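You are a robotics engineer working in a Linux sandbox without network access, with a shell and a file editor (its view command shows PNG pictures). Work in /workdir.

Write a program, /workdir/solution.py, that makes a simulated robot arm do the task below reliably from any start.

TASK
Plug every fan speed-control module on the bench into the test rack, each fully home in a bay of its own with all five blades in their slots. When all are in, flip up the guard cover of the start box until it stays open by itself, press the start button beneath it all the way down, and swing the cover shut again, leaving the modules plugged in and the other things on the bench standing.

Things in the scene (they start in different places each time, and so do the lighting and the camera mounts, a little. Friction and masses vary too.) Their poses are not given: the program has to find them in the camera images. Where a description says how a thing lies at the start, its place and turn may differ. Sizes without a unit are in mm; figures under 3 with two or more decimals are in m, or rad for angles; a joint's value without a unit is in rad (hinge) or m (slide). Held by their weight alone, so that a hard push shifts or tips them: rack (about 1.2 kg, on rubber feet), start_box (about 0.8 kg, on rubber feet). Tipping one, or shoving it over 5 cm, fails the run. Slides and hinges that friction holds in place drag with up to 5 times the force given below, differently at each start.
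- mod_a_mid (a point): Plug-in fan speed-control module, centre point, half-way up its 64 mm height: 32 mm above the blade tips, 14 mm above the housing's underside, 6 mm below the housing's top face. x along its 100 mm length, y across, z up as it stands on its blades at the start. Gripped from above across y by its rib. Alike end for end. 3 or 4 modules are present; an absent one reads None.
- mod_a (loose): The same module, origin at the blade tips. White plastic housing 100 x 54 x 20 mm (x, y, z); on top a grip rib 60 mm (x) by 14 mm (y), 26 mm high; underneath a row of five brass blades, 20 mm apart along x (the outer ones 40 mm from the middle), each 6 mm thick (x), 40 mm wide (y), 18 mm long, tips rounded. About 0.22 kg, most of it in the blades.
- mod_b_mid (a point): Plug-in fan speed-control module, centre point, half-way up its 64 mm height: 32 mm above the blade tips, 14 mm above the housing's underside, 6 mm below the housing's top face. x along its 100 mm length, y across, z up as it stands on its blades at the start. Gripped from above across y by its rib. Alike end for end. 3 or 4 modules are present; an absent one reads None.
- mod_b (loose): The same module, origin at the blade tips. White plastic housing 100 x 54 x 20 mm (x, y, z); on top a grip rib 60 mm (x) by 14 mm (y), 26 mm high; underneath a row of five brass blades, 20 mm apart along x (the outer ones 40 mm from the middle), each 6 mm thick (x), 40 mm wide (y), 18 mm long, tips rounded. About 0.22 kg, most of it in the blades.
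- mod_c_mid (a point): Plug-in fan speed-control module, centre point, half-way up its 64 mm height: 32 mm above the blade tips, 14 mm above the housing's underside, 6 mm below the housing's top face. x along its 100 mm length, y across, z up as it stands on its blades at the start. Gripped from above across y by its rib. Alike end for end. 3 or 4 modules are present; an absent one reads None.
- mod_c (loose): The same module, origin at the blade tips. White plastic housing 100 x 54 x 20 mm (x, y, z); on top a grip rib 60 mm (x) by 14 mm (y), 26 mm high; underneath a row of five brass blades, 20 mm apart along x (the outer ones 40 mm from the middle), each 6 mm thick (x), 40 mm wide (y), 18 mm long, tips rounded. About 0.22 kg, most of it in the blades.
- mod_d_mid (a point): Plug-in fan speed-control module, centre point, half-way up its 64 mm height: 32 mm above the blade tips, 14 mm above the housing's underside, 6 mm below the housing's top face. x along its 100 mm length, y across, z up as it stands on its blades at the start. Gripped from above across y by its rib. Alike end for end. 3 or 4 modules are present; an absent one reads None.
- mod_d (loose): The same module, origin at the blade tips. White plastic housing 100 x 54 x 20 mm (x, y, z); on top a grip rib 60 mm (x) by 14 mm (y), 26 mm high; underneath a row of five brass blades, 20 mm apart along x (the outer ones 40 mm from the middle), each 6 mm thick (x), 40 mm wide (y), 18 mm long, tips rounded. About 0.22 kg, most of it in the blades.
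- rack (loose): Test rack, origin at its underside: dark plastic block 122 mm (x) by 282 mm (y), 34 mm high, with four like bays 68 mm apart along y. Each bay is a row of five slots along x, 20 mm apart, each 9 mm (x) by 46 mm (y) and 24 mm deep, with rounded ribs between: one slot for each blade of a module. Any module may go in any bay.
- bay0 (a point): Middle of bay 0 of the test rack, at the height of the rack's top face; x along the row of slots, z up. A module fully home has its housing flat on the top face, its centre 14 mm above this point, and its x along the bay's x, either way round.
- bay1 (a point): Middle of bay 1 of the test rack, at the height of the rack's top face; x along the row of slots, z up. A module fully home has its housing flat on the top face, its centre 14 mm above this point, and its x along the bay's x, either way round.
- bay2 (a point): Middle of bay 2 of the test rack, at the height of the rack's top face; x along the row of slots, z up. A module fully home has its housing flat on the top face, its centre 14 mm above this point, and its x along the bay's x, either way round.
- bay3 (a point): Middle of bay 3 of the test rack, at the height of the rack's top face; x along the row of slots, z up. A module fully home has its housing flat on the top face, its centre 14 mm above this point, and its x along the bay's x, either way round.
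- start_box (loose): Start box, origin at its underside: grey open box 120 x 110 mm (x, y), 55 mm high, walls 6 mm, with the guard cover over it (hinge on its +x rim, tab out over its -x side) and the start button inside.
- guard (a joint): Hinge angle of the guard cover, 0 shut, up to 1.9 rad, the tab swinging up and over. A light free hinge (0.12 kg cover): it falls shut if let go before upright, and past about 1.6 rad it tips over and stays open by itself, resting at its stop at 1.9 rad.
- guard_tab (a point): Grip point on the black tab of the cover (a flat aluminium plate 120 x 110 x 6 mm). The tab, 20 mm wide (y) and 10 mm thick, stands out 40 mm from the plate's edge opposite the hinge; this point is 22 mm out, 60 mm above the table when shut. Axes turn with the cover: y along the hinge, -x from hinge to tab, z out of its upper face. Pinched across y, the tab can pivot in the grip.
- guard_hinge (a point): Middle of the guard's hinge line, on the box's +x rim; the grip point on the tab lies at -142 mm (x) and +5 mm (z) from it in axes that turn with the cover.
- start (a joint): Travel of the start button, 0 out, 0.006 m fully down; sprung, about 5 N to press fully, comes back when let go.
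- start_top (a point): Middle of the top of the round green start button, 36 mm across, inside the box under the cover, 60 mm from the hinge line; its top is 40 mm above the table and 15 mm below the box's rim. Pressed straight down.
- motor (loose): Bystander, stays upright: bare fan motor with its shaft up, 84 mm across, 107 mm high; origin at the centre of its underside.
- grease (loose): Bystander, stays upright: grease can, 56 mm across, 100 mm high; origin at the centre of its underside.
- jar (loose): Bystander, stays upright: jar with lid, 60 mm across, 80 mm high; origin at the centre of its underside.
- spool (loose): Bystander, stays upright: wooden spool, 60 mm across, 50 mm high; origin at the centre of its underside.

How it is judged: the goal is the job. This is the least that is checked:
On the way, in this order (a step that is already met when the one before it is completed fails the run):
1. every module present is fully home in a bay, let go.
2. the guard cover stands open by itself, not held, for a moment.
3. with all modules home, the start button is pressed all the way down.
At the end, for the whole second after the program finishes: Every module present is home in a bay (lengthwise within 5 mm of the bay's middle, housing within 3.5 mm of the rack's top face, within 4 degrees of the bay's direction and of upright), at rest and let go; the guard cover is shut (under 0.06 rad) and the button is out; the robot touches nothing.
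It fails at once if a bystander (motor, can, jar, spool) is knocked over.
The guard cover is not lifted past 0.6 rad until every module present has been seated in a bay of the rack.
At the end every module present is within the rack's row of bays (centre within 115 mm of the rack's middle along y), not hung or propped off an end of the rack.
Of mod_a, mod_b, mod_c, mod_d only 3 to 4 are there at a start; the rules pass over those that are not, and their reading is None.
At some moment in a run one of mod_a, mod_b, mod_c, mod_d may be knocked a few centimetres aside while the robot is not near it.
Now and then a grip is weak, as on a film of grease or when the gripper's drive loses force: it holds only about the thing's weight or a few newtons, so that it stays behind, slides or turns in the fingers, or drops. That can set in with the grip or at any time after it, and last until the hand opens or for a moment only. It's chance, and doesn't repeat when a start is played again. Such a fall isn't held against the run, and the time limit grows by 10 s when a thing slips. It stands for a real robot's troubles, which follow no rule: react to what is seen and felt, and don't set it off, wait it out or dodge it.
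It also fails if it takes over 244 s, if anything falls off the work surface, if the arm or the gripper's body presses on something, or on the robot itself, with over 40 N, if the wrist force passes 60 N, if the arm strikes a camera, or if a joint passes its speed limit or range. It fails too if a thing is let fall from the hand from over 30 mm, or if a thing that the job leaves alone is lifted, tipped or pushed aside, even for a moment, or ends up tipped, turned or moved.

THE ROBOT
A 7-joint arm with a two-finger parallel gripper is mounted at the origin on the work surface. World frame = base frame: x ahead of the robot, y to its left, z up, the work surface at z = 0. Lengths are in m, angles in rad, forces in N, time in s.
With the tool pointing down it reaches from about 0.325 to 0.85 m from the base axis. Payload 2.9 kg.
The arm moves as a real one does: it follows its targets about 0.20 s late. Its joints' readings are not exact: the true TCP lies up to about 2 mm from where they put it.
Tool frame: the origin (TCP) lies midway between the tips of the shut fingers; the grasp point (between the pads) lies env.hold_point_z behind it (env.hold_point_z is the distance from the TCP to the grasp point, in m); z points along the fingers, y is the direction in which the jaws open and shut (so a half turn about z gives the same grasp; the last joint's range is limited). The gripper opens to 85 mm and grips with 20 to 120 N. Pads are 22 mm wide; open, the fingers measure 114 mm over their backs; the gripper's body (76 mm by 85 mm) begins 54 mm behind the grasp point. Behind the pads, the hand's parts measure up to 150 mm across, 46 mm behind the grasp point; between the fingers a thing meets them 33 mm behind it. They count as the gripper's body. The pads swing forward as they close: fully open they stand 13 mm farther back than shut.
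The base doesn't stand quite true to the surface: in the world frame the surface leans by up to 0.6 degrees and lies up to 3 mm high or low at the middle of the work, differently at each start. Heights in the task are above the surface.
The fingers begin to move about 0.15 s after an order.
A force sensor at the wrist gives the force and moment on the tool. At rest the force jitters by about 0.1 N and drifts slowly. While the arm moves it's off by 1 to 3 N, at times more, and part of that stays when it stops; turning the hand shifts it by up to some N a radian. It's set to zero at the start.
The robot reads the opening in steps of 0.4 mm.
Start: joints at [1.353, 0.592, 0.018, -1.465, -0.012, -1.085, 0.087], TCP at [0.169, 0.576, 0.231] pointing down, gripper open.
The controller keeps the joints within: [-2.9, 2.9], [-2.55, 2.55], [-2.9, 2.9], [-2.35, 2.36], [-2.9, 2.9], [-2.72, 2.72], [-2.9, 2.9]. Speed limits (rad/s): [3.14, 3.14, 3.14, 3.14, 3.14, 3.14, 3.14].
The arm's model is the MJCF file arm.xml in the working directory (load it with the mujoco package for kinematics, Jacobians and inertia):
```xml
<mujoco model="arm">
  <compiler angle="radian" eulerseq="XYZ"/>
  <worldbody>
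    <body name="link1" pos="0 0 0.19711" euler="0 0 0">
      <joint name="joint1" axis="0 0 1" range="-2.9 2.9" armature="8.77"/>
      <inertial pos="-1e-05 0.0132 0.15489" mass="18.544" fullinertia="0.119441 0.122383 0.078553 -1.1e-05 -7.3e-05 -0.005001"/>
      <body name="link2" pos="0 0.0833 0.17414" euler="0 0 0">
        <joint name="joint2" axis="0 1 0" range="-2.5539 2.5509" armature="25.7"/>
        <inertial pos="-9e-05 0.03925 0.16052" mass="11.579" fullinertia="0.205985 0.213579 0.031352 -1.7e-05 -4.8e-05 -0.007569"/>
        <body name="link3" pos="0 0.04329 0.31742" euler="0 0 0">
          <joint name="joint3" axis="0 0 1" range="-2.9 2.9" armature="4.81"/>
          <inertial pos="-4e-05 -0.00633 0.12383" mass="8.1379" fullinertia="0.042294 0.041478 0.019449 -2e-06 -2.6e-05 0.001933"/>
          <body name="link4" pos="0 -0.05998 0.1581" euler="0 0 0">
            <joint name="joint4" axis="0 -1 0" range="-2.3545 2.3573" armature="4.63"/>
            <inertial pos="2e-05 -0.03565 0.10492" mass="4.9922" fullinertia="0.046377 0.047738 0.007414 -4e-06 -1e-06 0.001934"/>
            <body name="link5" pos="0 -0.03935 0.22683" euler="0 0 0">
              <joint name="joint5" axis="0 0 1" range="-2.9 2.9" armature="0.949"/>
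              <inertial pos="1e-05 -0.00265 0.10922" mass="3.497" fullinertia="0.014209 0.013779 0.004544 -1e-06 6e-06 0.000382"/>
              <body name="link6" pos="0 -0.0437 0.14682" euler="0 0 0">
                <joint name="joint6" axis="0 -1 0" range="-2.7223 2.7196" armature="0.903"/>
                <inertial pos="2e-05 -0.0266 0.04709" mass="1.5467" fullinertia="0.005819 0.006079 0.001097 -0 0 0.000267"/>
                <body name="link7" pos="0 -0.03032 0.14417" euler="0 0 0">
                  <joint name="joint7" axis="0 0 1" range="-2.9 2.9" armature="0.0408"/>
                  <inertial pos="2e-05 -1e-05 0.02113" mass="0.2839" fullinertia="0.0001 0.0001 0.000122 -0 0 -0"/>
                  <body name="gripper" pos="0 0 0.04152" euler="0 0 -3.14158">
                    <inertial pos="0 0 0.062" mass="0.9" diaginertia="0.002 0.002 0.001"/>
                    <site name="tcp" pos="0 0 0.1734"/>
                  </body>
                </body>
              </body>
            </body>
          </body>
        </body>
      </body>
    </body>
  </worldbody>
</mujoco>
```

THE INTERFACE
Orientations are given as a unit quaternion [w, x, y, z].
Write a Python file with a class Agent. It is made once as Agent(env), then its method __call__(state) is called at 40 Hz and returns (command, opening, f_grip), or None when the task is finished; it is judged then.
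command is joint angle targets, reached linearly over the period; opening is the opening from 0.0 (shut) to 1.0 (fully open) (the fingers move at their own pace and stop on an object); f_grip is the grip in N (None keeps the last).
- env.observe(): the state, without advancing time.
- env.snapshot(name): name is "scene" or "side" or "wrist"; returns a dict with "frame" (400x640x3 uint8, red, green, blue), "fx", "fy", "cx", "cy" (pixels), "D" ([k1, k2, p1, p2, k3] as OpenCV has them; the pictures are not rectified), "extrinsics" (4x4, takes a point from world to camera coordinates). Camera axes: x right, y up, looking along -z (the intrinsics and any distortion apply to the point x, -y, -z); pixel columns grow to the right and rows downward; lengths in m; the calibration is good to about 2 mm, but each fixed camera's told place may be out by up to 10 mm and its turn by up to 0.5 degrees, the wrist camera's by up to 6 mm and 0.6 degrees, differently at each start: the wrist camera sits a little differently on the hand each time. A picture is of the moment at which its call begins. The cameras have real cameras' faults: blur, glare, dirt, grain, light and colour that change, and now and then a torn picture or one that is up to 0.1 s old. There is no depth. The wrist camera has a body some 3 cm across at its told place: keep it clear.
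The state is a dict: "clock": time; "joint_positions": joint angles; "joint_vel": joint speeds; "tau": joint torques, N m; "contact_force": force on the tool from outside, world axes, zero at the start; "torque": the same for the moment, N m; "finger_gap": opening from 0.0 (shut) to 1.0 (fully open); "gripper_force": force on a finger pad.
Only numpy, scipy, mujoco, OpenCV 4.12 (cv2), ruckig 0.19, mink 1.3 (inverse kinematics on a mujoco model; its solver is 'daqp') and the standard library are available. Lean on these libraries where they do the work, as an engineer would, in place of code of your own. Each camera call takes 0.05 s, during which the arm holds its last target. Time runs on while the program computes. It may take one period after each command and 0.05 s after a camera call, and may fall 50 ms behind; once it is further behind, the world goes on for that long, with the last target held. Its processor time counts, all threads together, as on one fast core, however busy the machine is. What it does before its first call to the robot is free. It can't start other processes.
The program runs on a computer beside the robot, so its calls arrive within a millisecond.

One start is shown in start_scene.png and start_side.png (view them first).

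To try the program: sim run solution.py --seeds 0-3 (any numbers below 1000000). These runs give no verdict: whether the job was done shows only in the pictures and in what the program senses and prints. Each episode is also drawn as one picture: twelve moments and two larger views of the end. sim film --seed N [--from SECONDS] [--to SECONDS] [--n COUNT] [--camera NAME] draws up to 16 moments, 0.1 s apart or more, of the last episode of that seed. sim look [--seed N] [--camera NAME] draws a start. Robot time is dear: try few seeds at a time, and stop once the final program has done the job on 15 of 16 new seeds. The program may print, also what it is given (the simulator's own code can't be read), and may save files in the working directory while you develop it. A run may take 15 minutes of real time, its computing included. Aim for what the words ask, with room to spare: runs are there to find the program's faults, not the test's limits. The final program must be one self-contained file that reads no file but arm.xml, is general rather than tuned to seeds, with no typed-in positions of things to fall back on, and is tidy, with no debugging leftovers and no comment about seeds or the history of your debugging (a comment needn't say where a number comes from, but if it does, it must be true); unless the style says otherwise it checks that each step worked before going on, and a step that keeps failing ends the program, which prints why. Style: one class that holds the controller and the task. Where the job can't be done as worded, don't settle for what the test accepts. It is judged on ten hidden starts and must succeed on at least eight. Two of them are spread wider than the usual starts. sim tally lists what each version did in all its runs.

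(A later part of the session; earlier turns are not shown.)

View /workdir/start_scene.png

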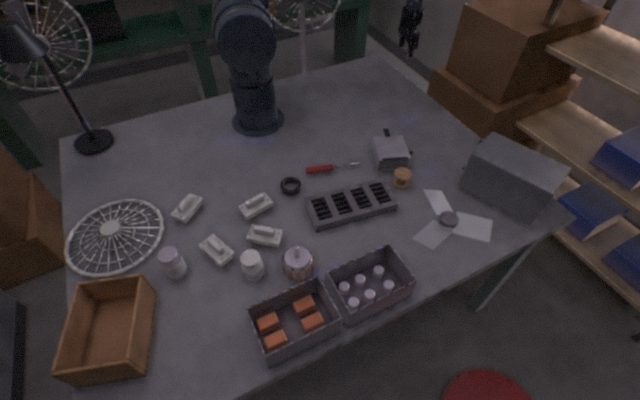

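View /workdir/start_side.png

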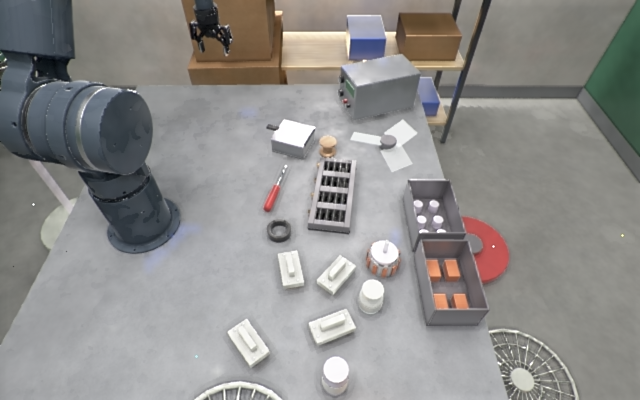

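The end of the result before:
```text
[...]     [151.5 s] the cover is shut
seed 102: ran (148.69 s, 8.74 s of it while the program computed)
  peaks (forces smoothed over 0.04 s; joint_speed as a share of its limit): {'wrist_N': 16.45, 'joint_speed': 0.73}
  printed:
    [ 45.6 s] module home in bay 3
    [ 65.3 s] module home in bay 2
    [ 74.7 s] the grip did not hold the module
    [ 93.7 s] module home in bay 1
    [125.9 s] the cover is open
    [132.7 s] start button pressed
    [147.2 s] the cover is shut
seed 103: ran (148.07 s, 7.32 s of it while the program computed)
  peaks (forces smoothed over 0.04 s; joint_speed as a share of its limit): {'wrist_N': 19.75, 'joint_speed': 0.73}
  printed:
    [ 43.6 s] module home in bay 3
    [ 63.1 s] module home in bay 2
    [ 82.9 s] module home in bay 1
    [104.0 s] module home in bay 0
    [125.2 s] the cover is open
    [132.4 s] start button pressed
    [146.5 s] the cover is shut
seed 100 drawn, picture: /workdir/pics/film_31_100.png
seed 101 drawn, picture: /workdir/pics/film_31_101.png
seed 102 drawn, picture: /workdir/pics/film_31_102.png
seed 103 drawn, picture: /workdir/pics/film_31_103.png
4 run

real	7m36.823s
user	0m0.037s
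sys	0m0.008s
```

```bash
cd /workdir; time sim run solution.py --seeds 104-109
```

```text
seed 104: ran (147.02 s, 6.92 s of it while the program computed)
  peaks (forces smoothed over 0.04 s; joint_speed as a share of its limit): {'wrist_N': 18.8, 'joint_speed': 0.72}
  printed:
    [ 43.6 s] module home in bay 3
    [ 63.3 s] module home in bay 2
    [ 83.6 s] module home in bay 1
    [102.9 s] module home in bay 0
    [124.1 s] the cover is open
    [131.2 s] start button pressed
    [145.4 s] the cover is shut
seed 105: ran (139.01 s, 8.41 s of it while the program computed)
  peaks (forces smoothed over 0.04 s; joint_speed as a share of its limit): {'wrist_N': 18.48, 'joint_speed': 0.73}
  printed:
    [ 45.7 s] module home in bay 3
    [ 64.7 s] module home in bay 2
    [ 84.7 s] module home in bay 1
    [116.0 s] the cover is open
    [123.0 s] start button pressed
    [137.4 s] the cover is shut
seed 106: ran (140.37 s, 9.72 s of it while the program computed)
  peaks (forces smoothed over 0.04 s; joint_speed as a share of its limit): {'wrist_N': 19.48, 'joint_speed': 0.73}
  printed:
    [ 45.2 s] module home in bay 3
    [ 64.5 s] module home in bay 2
    [ 85.9 s] module home in bay 1
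    [117.5 s] the cover is open
    [124.4 s] start button pressed
    [138.8 s] the cover is shut
seed 107: ran (140.52 s, 8.6 s of it while the program computed)
  peaks (forces smoothed over 0.04 s; joint_speed as a share of its limit): {'wrist_N': 16.56, 'joint_speed': 0.73}
  printed:
    [ 43.8 s] module home in bay 3
    [ 64.9 s] module home in bay 2
    [ 85.5 s] module home in bay 1
    [117.6 s] the cover is open
    [124.6 s] start button pressed
    [139.0 s] the cover is shut
seed 108: ran (149.7 s, 9.0 s of it while the program computed)
  peaks (forces smoothed over 0.04 s; joint_speed as a share of its limit): {'wrist_N': 20.92, 'joint_speed': 0.73}
  printed:
    [ 44.9 s] module home in bay 3
    [ 64.3 s] module home in bay 2
    [ 84.4 s] module home in bay 1
    [105.0 s] module home in bay 0
    [127.0 s] the cover is open
    [133.8 s] start button pressed
    [148.2 s] the cover is shut
seed 109: ran (164.17 s, 8.04 s of it while the program computed)
  peaks (forces smoothed over 0.04 s; joint_speed as a share of its limit): {'wrist_N': 18.69, 'joint_speed': 0.7}
  printed:
    [ 37.4 s] the grip did not hold the module
    [ 56.7 s] module home in bay 3
    [ 77.4 s] module home in bay 2
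    [ 98.4 s] module home in bay 1
    [119.2 s] module home in bay 0
    [141.2 s] the cover is open
    [148.2 s] start button pressed
    [162.6 s] the cover is shut
seed 104 drawn, picture: /workdir/pics/film_37_104.png
seed 105 drawn, picture: /workdir/pics/film_37_105.png
seed 106 drawn, picture: /workdir/pics/film_37_106.png
seed 107 drawn, picture: /workdir/pics/film_37_107.png
seed 108 drawn, picture: /workdir/pics/film_37_108.png
seed 109 drawn, picture: /workdir/pics/film_37_109.png
6 run

real	14m13.210s
user	0m0.051s
sys	0m0.006s
```

```bash
cd /workdir; sim run solution.py --seeds 110-115; python -c "
import cv2,numpy as np,glob
for k in (0,1):
    T=[]
    for s in range(100+8*k,108+8*k):
        I=cv2.imread(glob.glob(f'pics/film_*_{s}.png')[0])
        t=np.hstack([np.vstack([I[:225,:300],I[450:675,900:]]),I[675:1125,600:]]);cv2.putText(t,str(s),(820,30),0,1,(0,0,255),2);T.append(t)
    cv2.imwrite(f'dev/end{k}.png',np.vstack([np.hstack(T[i:i+2]) for i in range(0,8,2)]))
"; sim tally
```

View /workdir/dev/end0.png

View /workdir/dev/end1.png

```text
seed 110: ran (146.88 s, 7.66 s of it while the program computed)
  peaks (forces smoothed over 0.04 s; joint_speed as a share of its limit): {'wrist_N': 18.71, 'joint_speed': 0.73}
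  printed:
    [ 43.3 s] module home in bay 3
    [ 62.6 s] module home in bay 2
    [ 82.7 s] module home in bay 1
    [102.1 s] module home in bay 0
    [123.9 s] the cover is open
    [130.9 s] start button pressed
    [145.3 s] the cover is shut
seed 111: ran (139.98 s, 8.51 s of it while the program computed)
  peaks (forces smoothed over 0.04 s; joint_speed as a share of its limit): {'wrist_N': 18.92, 'joint_speed': 0.73}
  printed:
    [ 45.1 s] module home in bay 3
    [ 65.3 s] module home in bay 2
    [ 85.1 s] module home in bay 1
    [117.3 s] the cover is open
    [124.2 s] start button pressed
    [138.4 s] the cover is shut
seed 112: ran (149.83 s, 8.78 s of it while the program computed)
  peaks (forces smoothed over 0.04 s; joint_speed as a share of its limit): {'wrist_N': 18.02, 'joint_speed': 0.69}
  printed:
    [ 34.1 s] the grip did not hold the module
    [ 53.5 s] module home in bay 3
    [ 73.5 s] module home in bay 2
    [ 94.7 s] module home in bay 1
    [126.8 s] the cover is open
    [133.9 s] start button pressed
    [148.3 s] the cover is shut
seed 113: ran (137.37 s, 8.22 s of it while the program computed)
  peaks (forces smoothed over 0.04 s; joint_speed as a share of its limit): {'wrist_N': 19.41, 'joint_speed': 0.73}
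  printed:
    [ 43.9 s] module home in bay 3
    [ 63.4 s] module home in bay 2
    [ 82.9 s] module home in bay 1
    [114.5 s] the cover is open
    [121.6 s] start button pressed
    [135.8 s] the cover is shut
seed 114: ran (178.52 s, 8.69 s of it while the program computed)
  peaks (forces smoothed over 0.04 s; joint_speed as a share of its limit): {'wrist_N': 18.43, 'joint_speed': 0.72}
  printed:
    [ 37.9 s] the grip did not hold the module
    [ 57.6 s] module home in bay 3
    [ 68.9 s] the grip did not hold the module
    [ 88.1 s] module home in bay 2
    [108.2 s] module home in bay 1
    [132.7 s] module home in bay 0
    [155.3 s] the cover is open
    [162.3 s] start button pressed
    [176.9 s] the cover is shut
seed 115: ran (152.22 s, 7.79 s of it while the program computed)
  peaks (forces smoothed over 0.04 s; joint_speed as a share of its limit): {'wrist_N': 18.07, 'joint_speed': 0.71}
  printed:
    [ 44.8 s] module home in bay 3
    [ 66.8 s] module home in bay 2
    [ 87.0 s] module home in bay 1
    [107.2 s] module home in bay 0
    [129.2 s] the cover is open
    [136.2 s] start button pressed
    [150.6 s] the cover is shut
seed 110 drawn, picture: /workdir/pics/film_43_110.png
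seed 111 drawn, picture: /workdir/pics/film_43_111.png
seed 112 drawn, picture: /workdir/pics/film_43_112.png
seed 113 drawn, picture: /workdir/pics/film_43_113.png
seed 114 drawn, picture: /workdir/pics/film_43_114.png
seed 115 drawn, picture: /workdir/pics/film_43_115.png
6 run
version 1, dev/p0.py: 2 runs, on seeds 1-2; peak wrist force 1 N, highest fall 0 mm, largest shift of a thing to be left alone 0 mm
version 2, dev/p1.py: 3 runs, on seeds 4-6; peak wrist force 2 N, highest fall 0 mm, largest shift of a thing to be left alone 0 mm
version 3, dev/dbg.py: 1 runs, on seeds 5; peak wrist force 20 N, highest fall 0 mm, largest shift of a thing to be left alone 0 mm
version 4, dev/dbg.py: 1 runs, on seeds 5; peak wrist force 4 N, highest fall 0 mm, largest shift of a thing to be left alone 0 mm
version 5, dev/dbg.py: 4 runs, on seeds 1-4; peak wrist force 40 N, highest fall 1 mm, largest shift of a thing to be left alone 0 mm
version 6, dev/dbg.py: 4 runs, on seeds 1,3,7-8; peak wrist force 24 N, highest fall 0 mm, largest shift of a thing to be left alone 0 mm
version 7, dev/dbg.py: 4 runs, on seeds 9-12; peak wrist force 24 N, highest fall 84 mm, largest shift of a thing to be left alone 15 mm
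version 8, dev/dbg.py: 4 runs, on seeds 20-23; peak wrist force 31 N, highest fall 2 mm, largest shift of a thing to be left alone 0 mm
version 9, dev/dbg.py: 4 runs, on seeds 22,30-32; peak wrist force 27 N, highest fall 0 mm, largest shift of a thing to be left alone 0 mm
version 10, solution.py as it stands: 16 runs, on seeds 100-115; peak wrist force 21 N, highest fall 0 mm, largest shift of a thing to be left alone 0 mm
```

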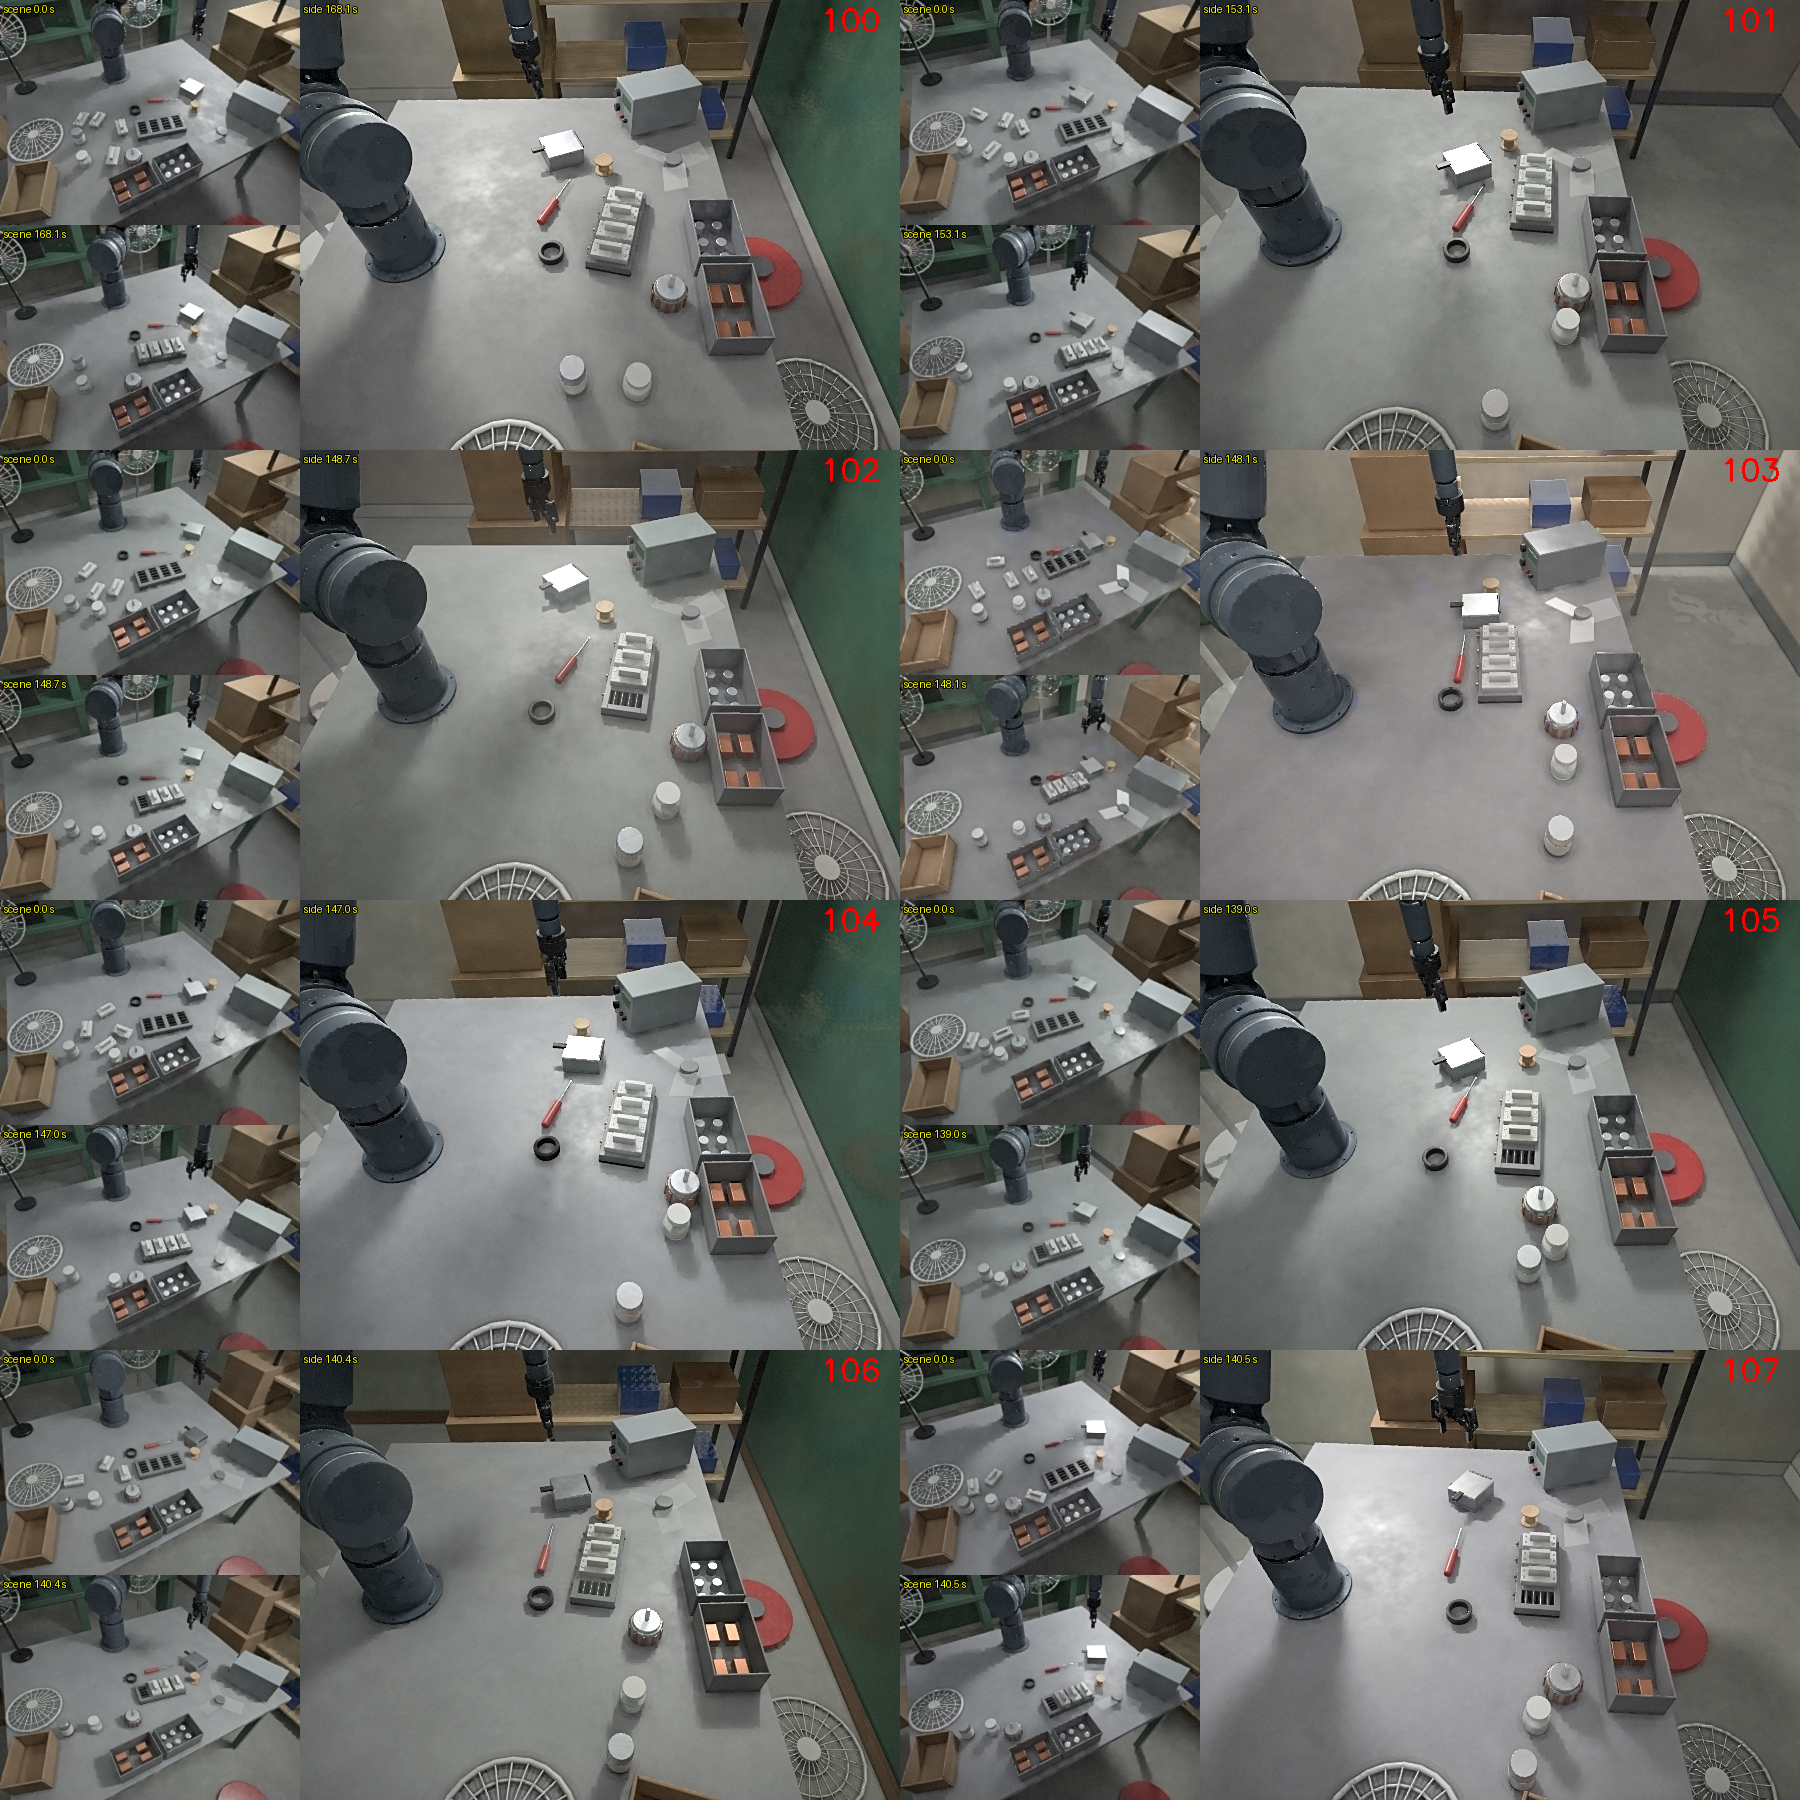

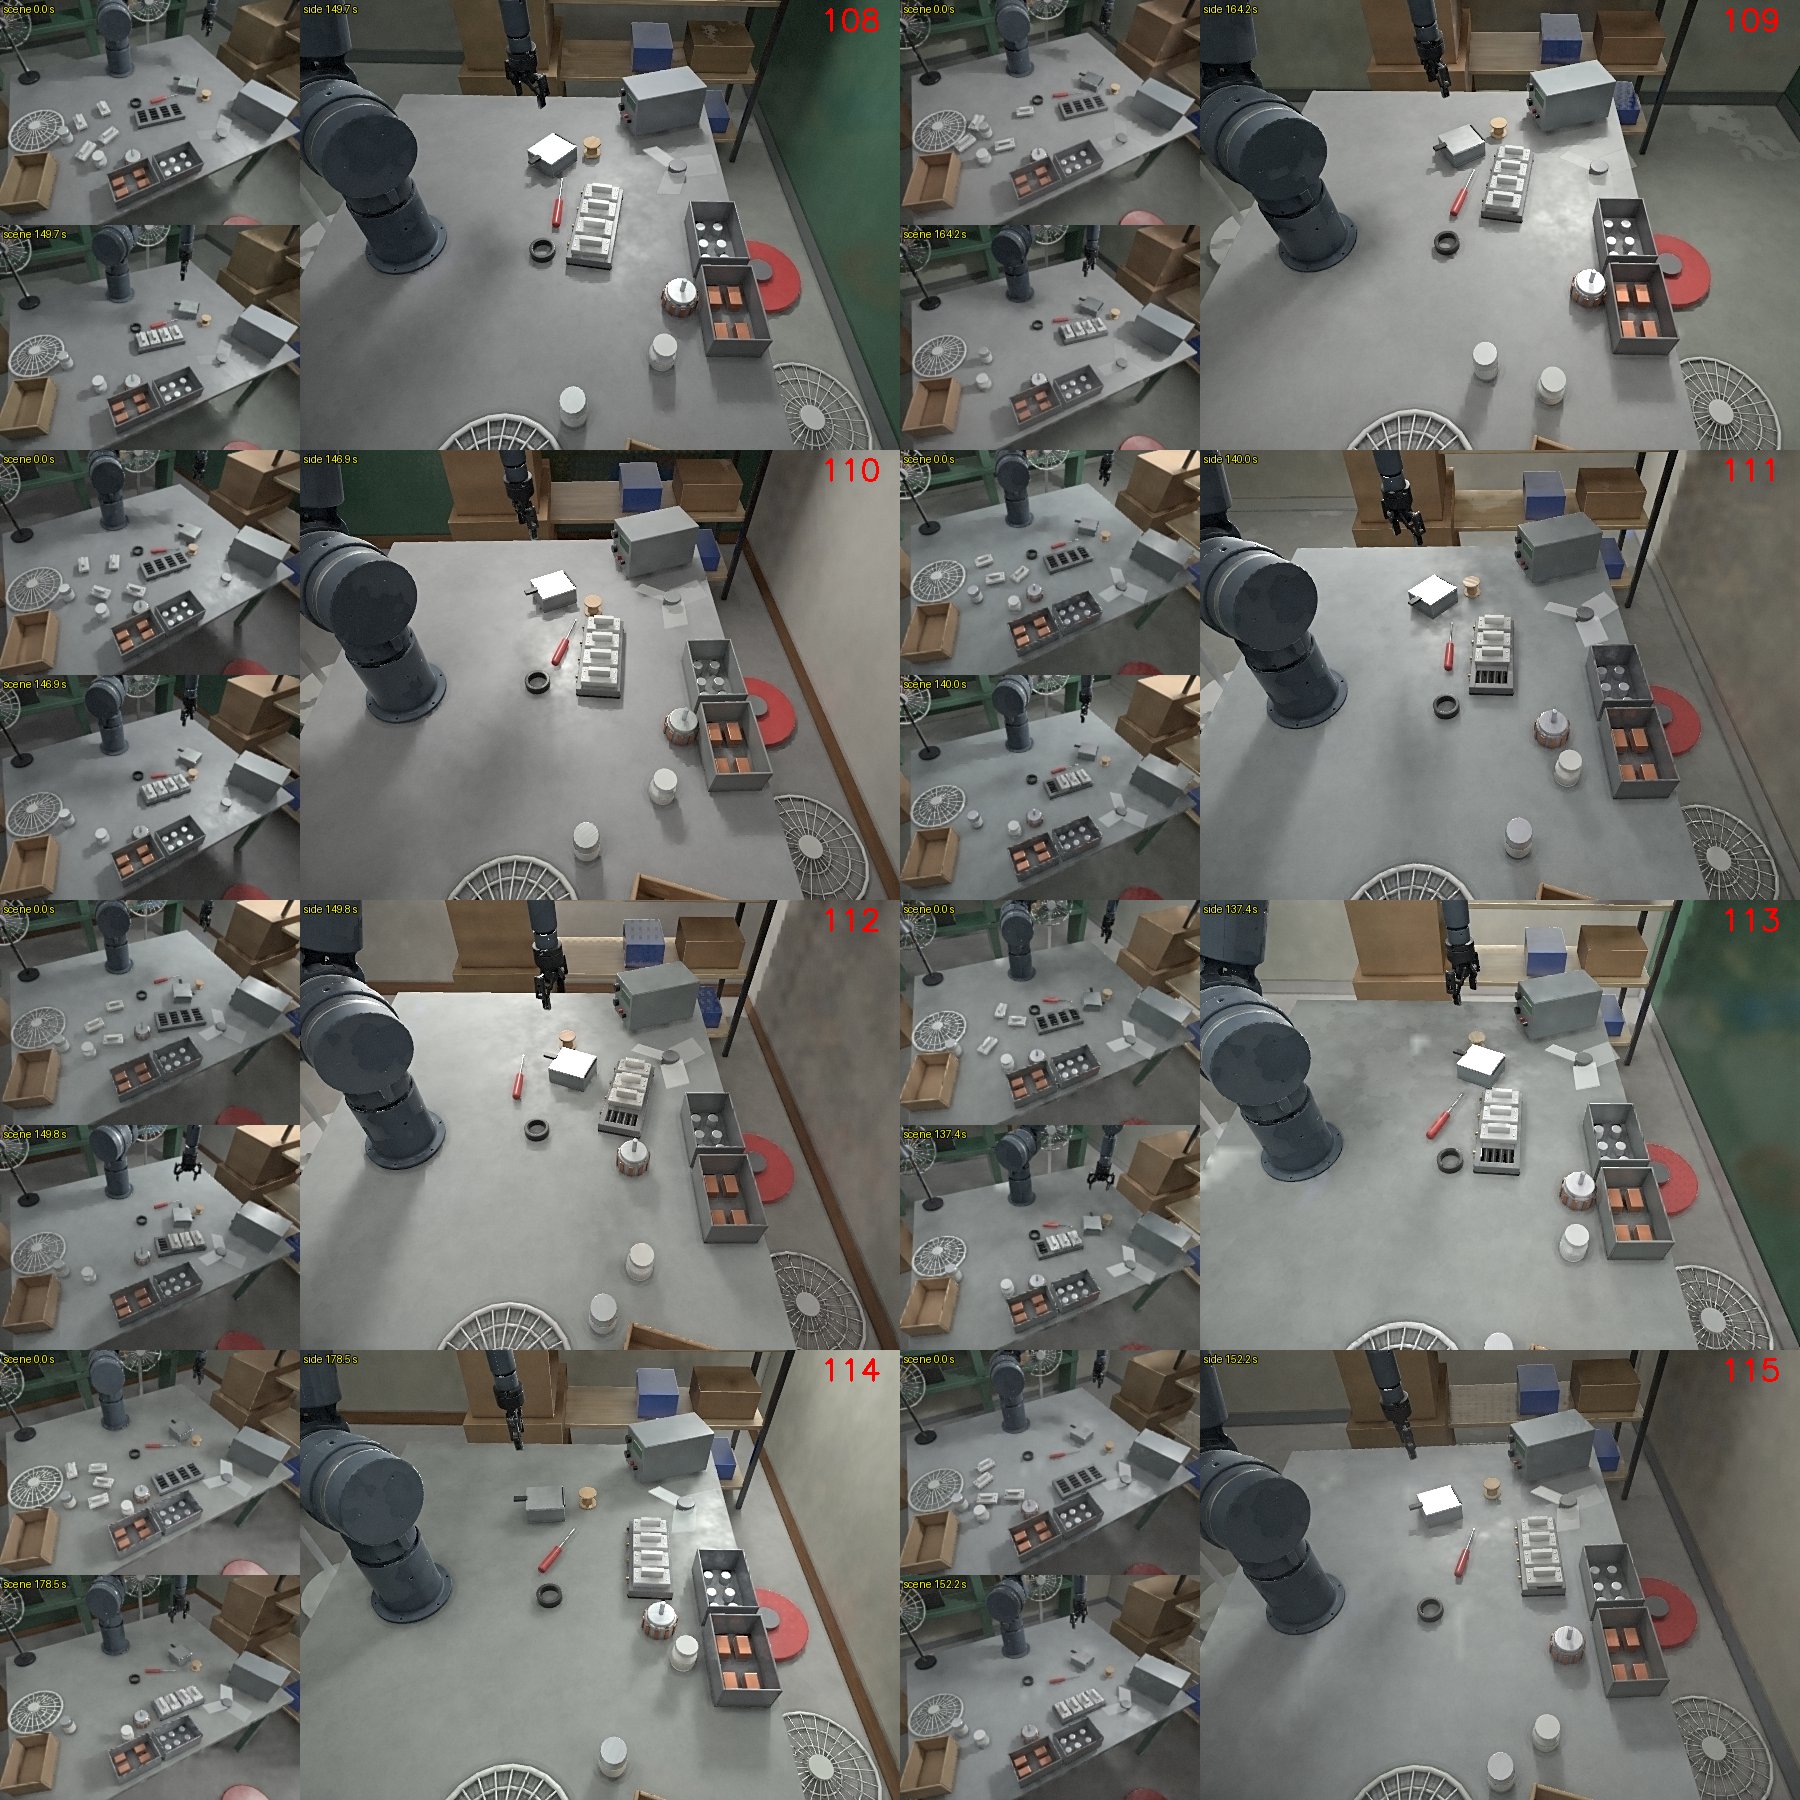

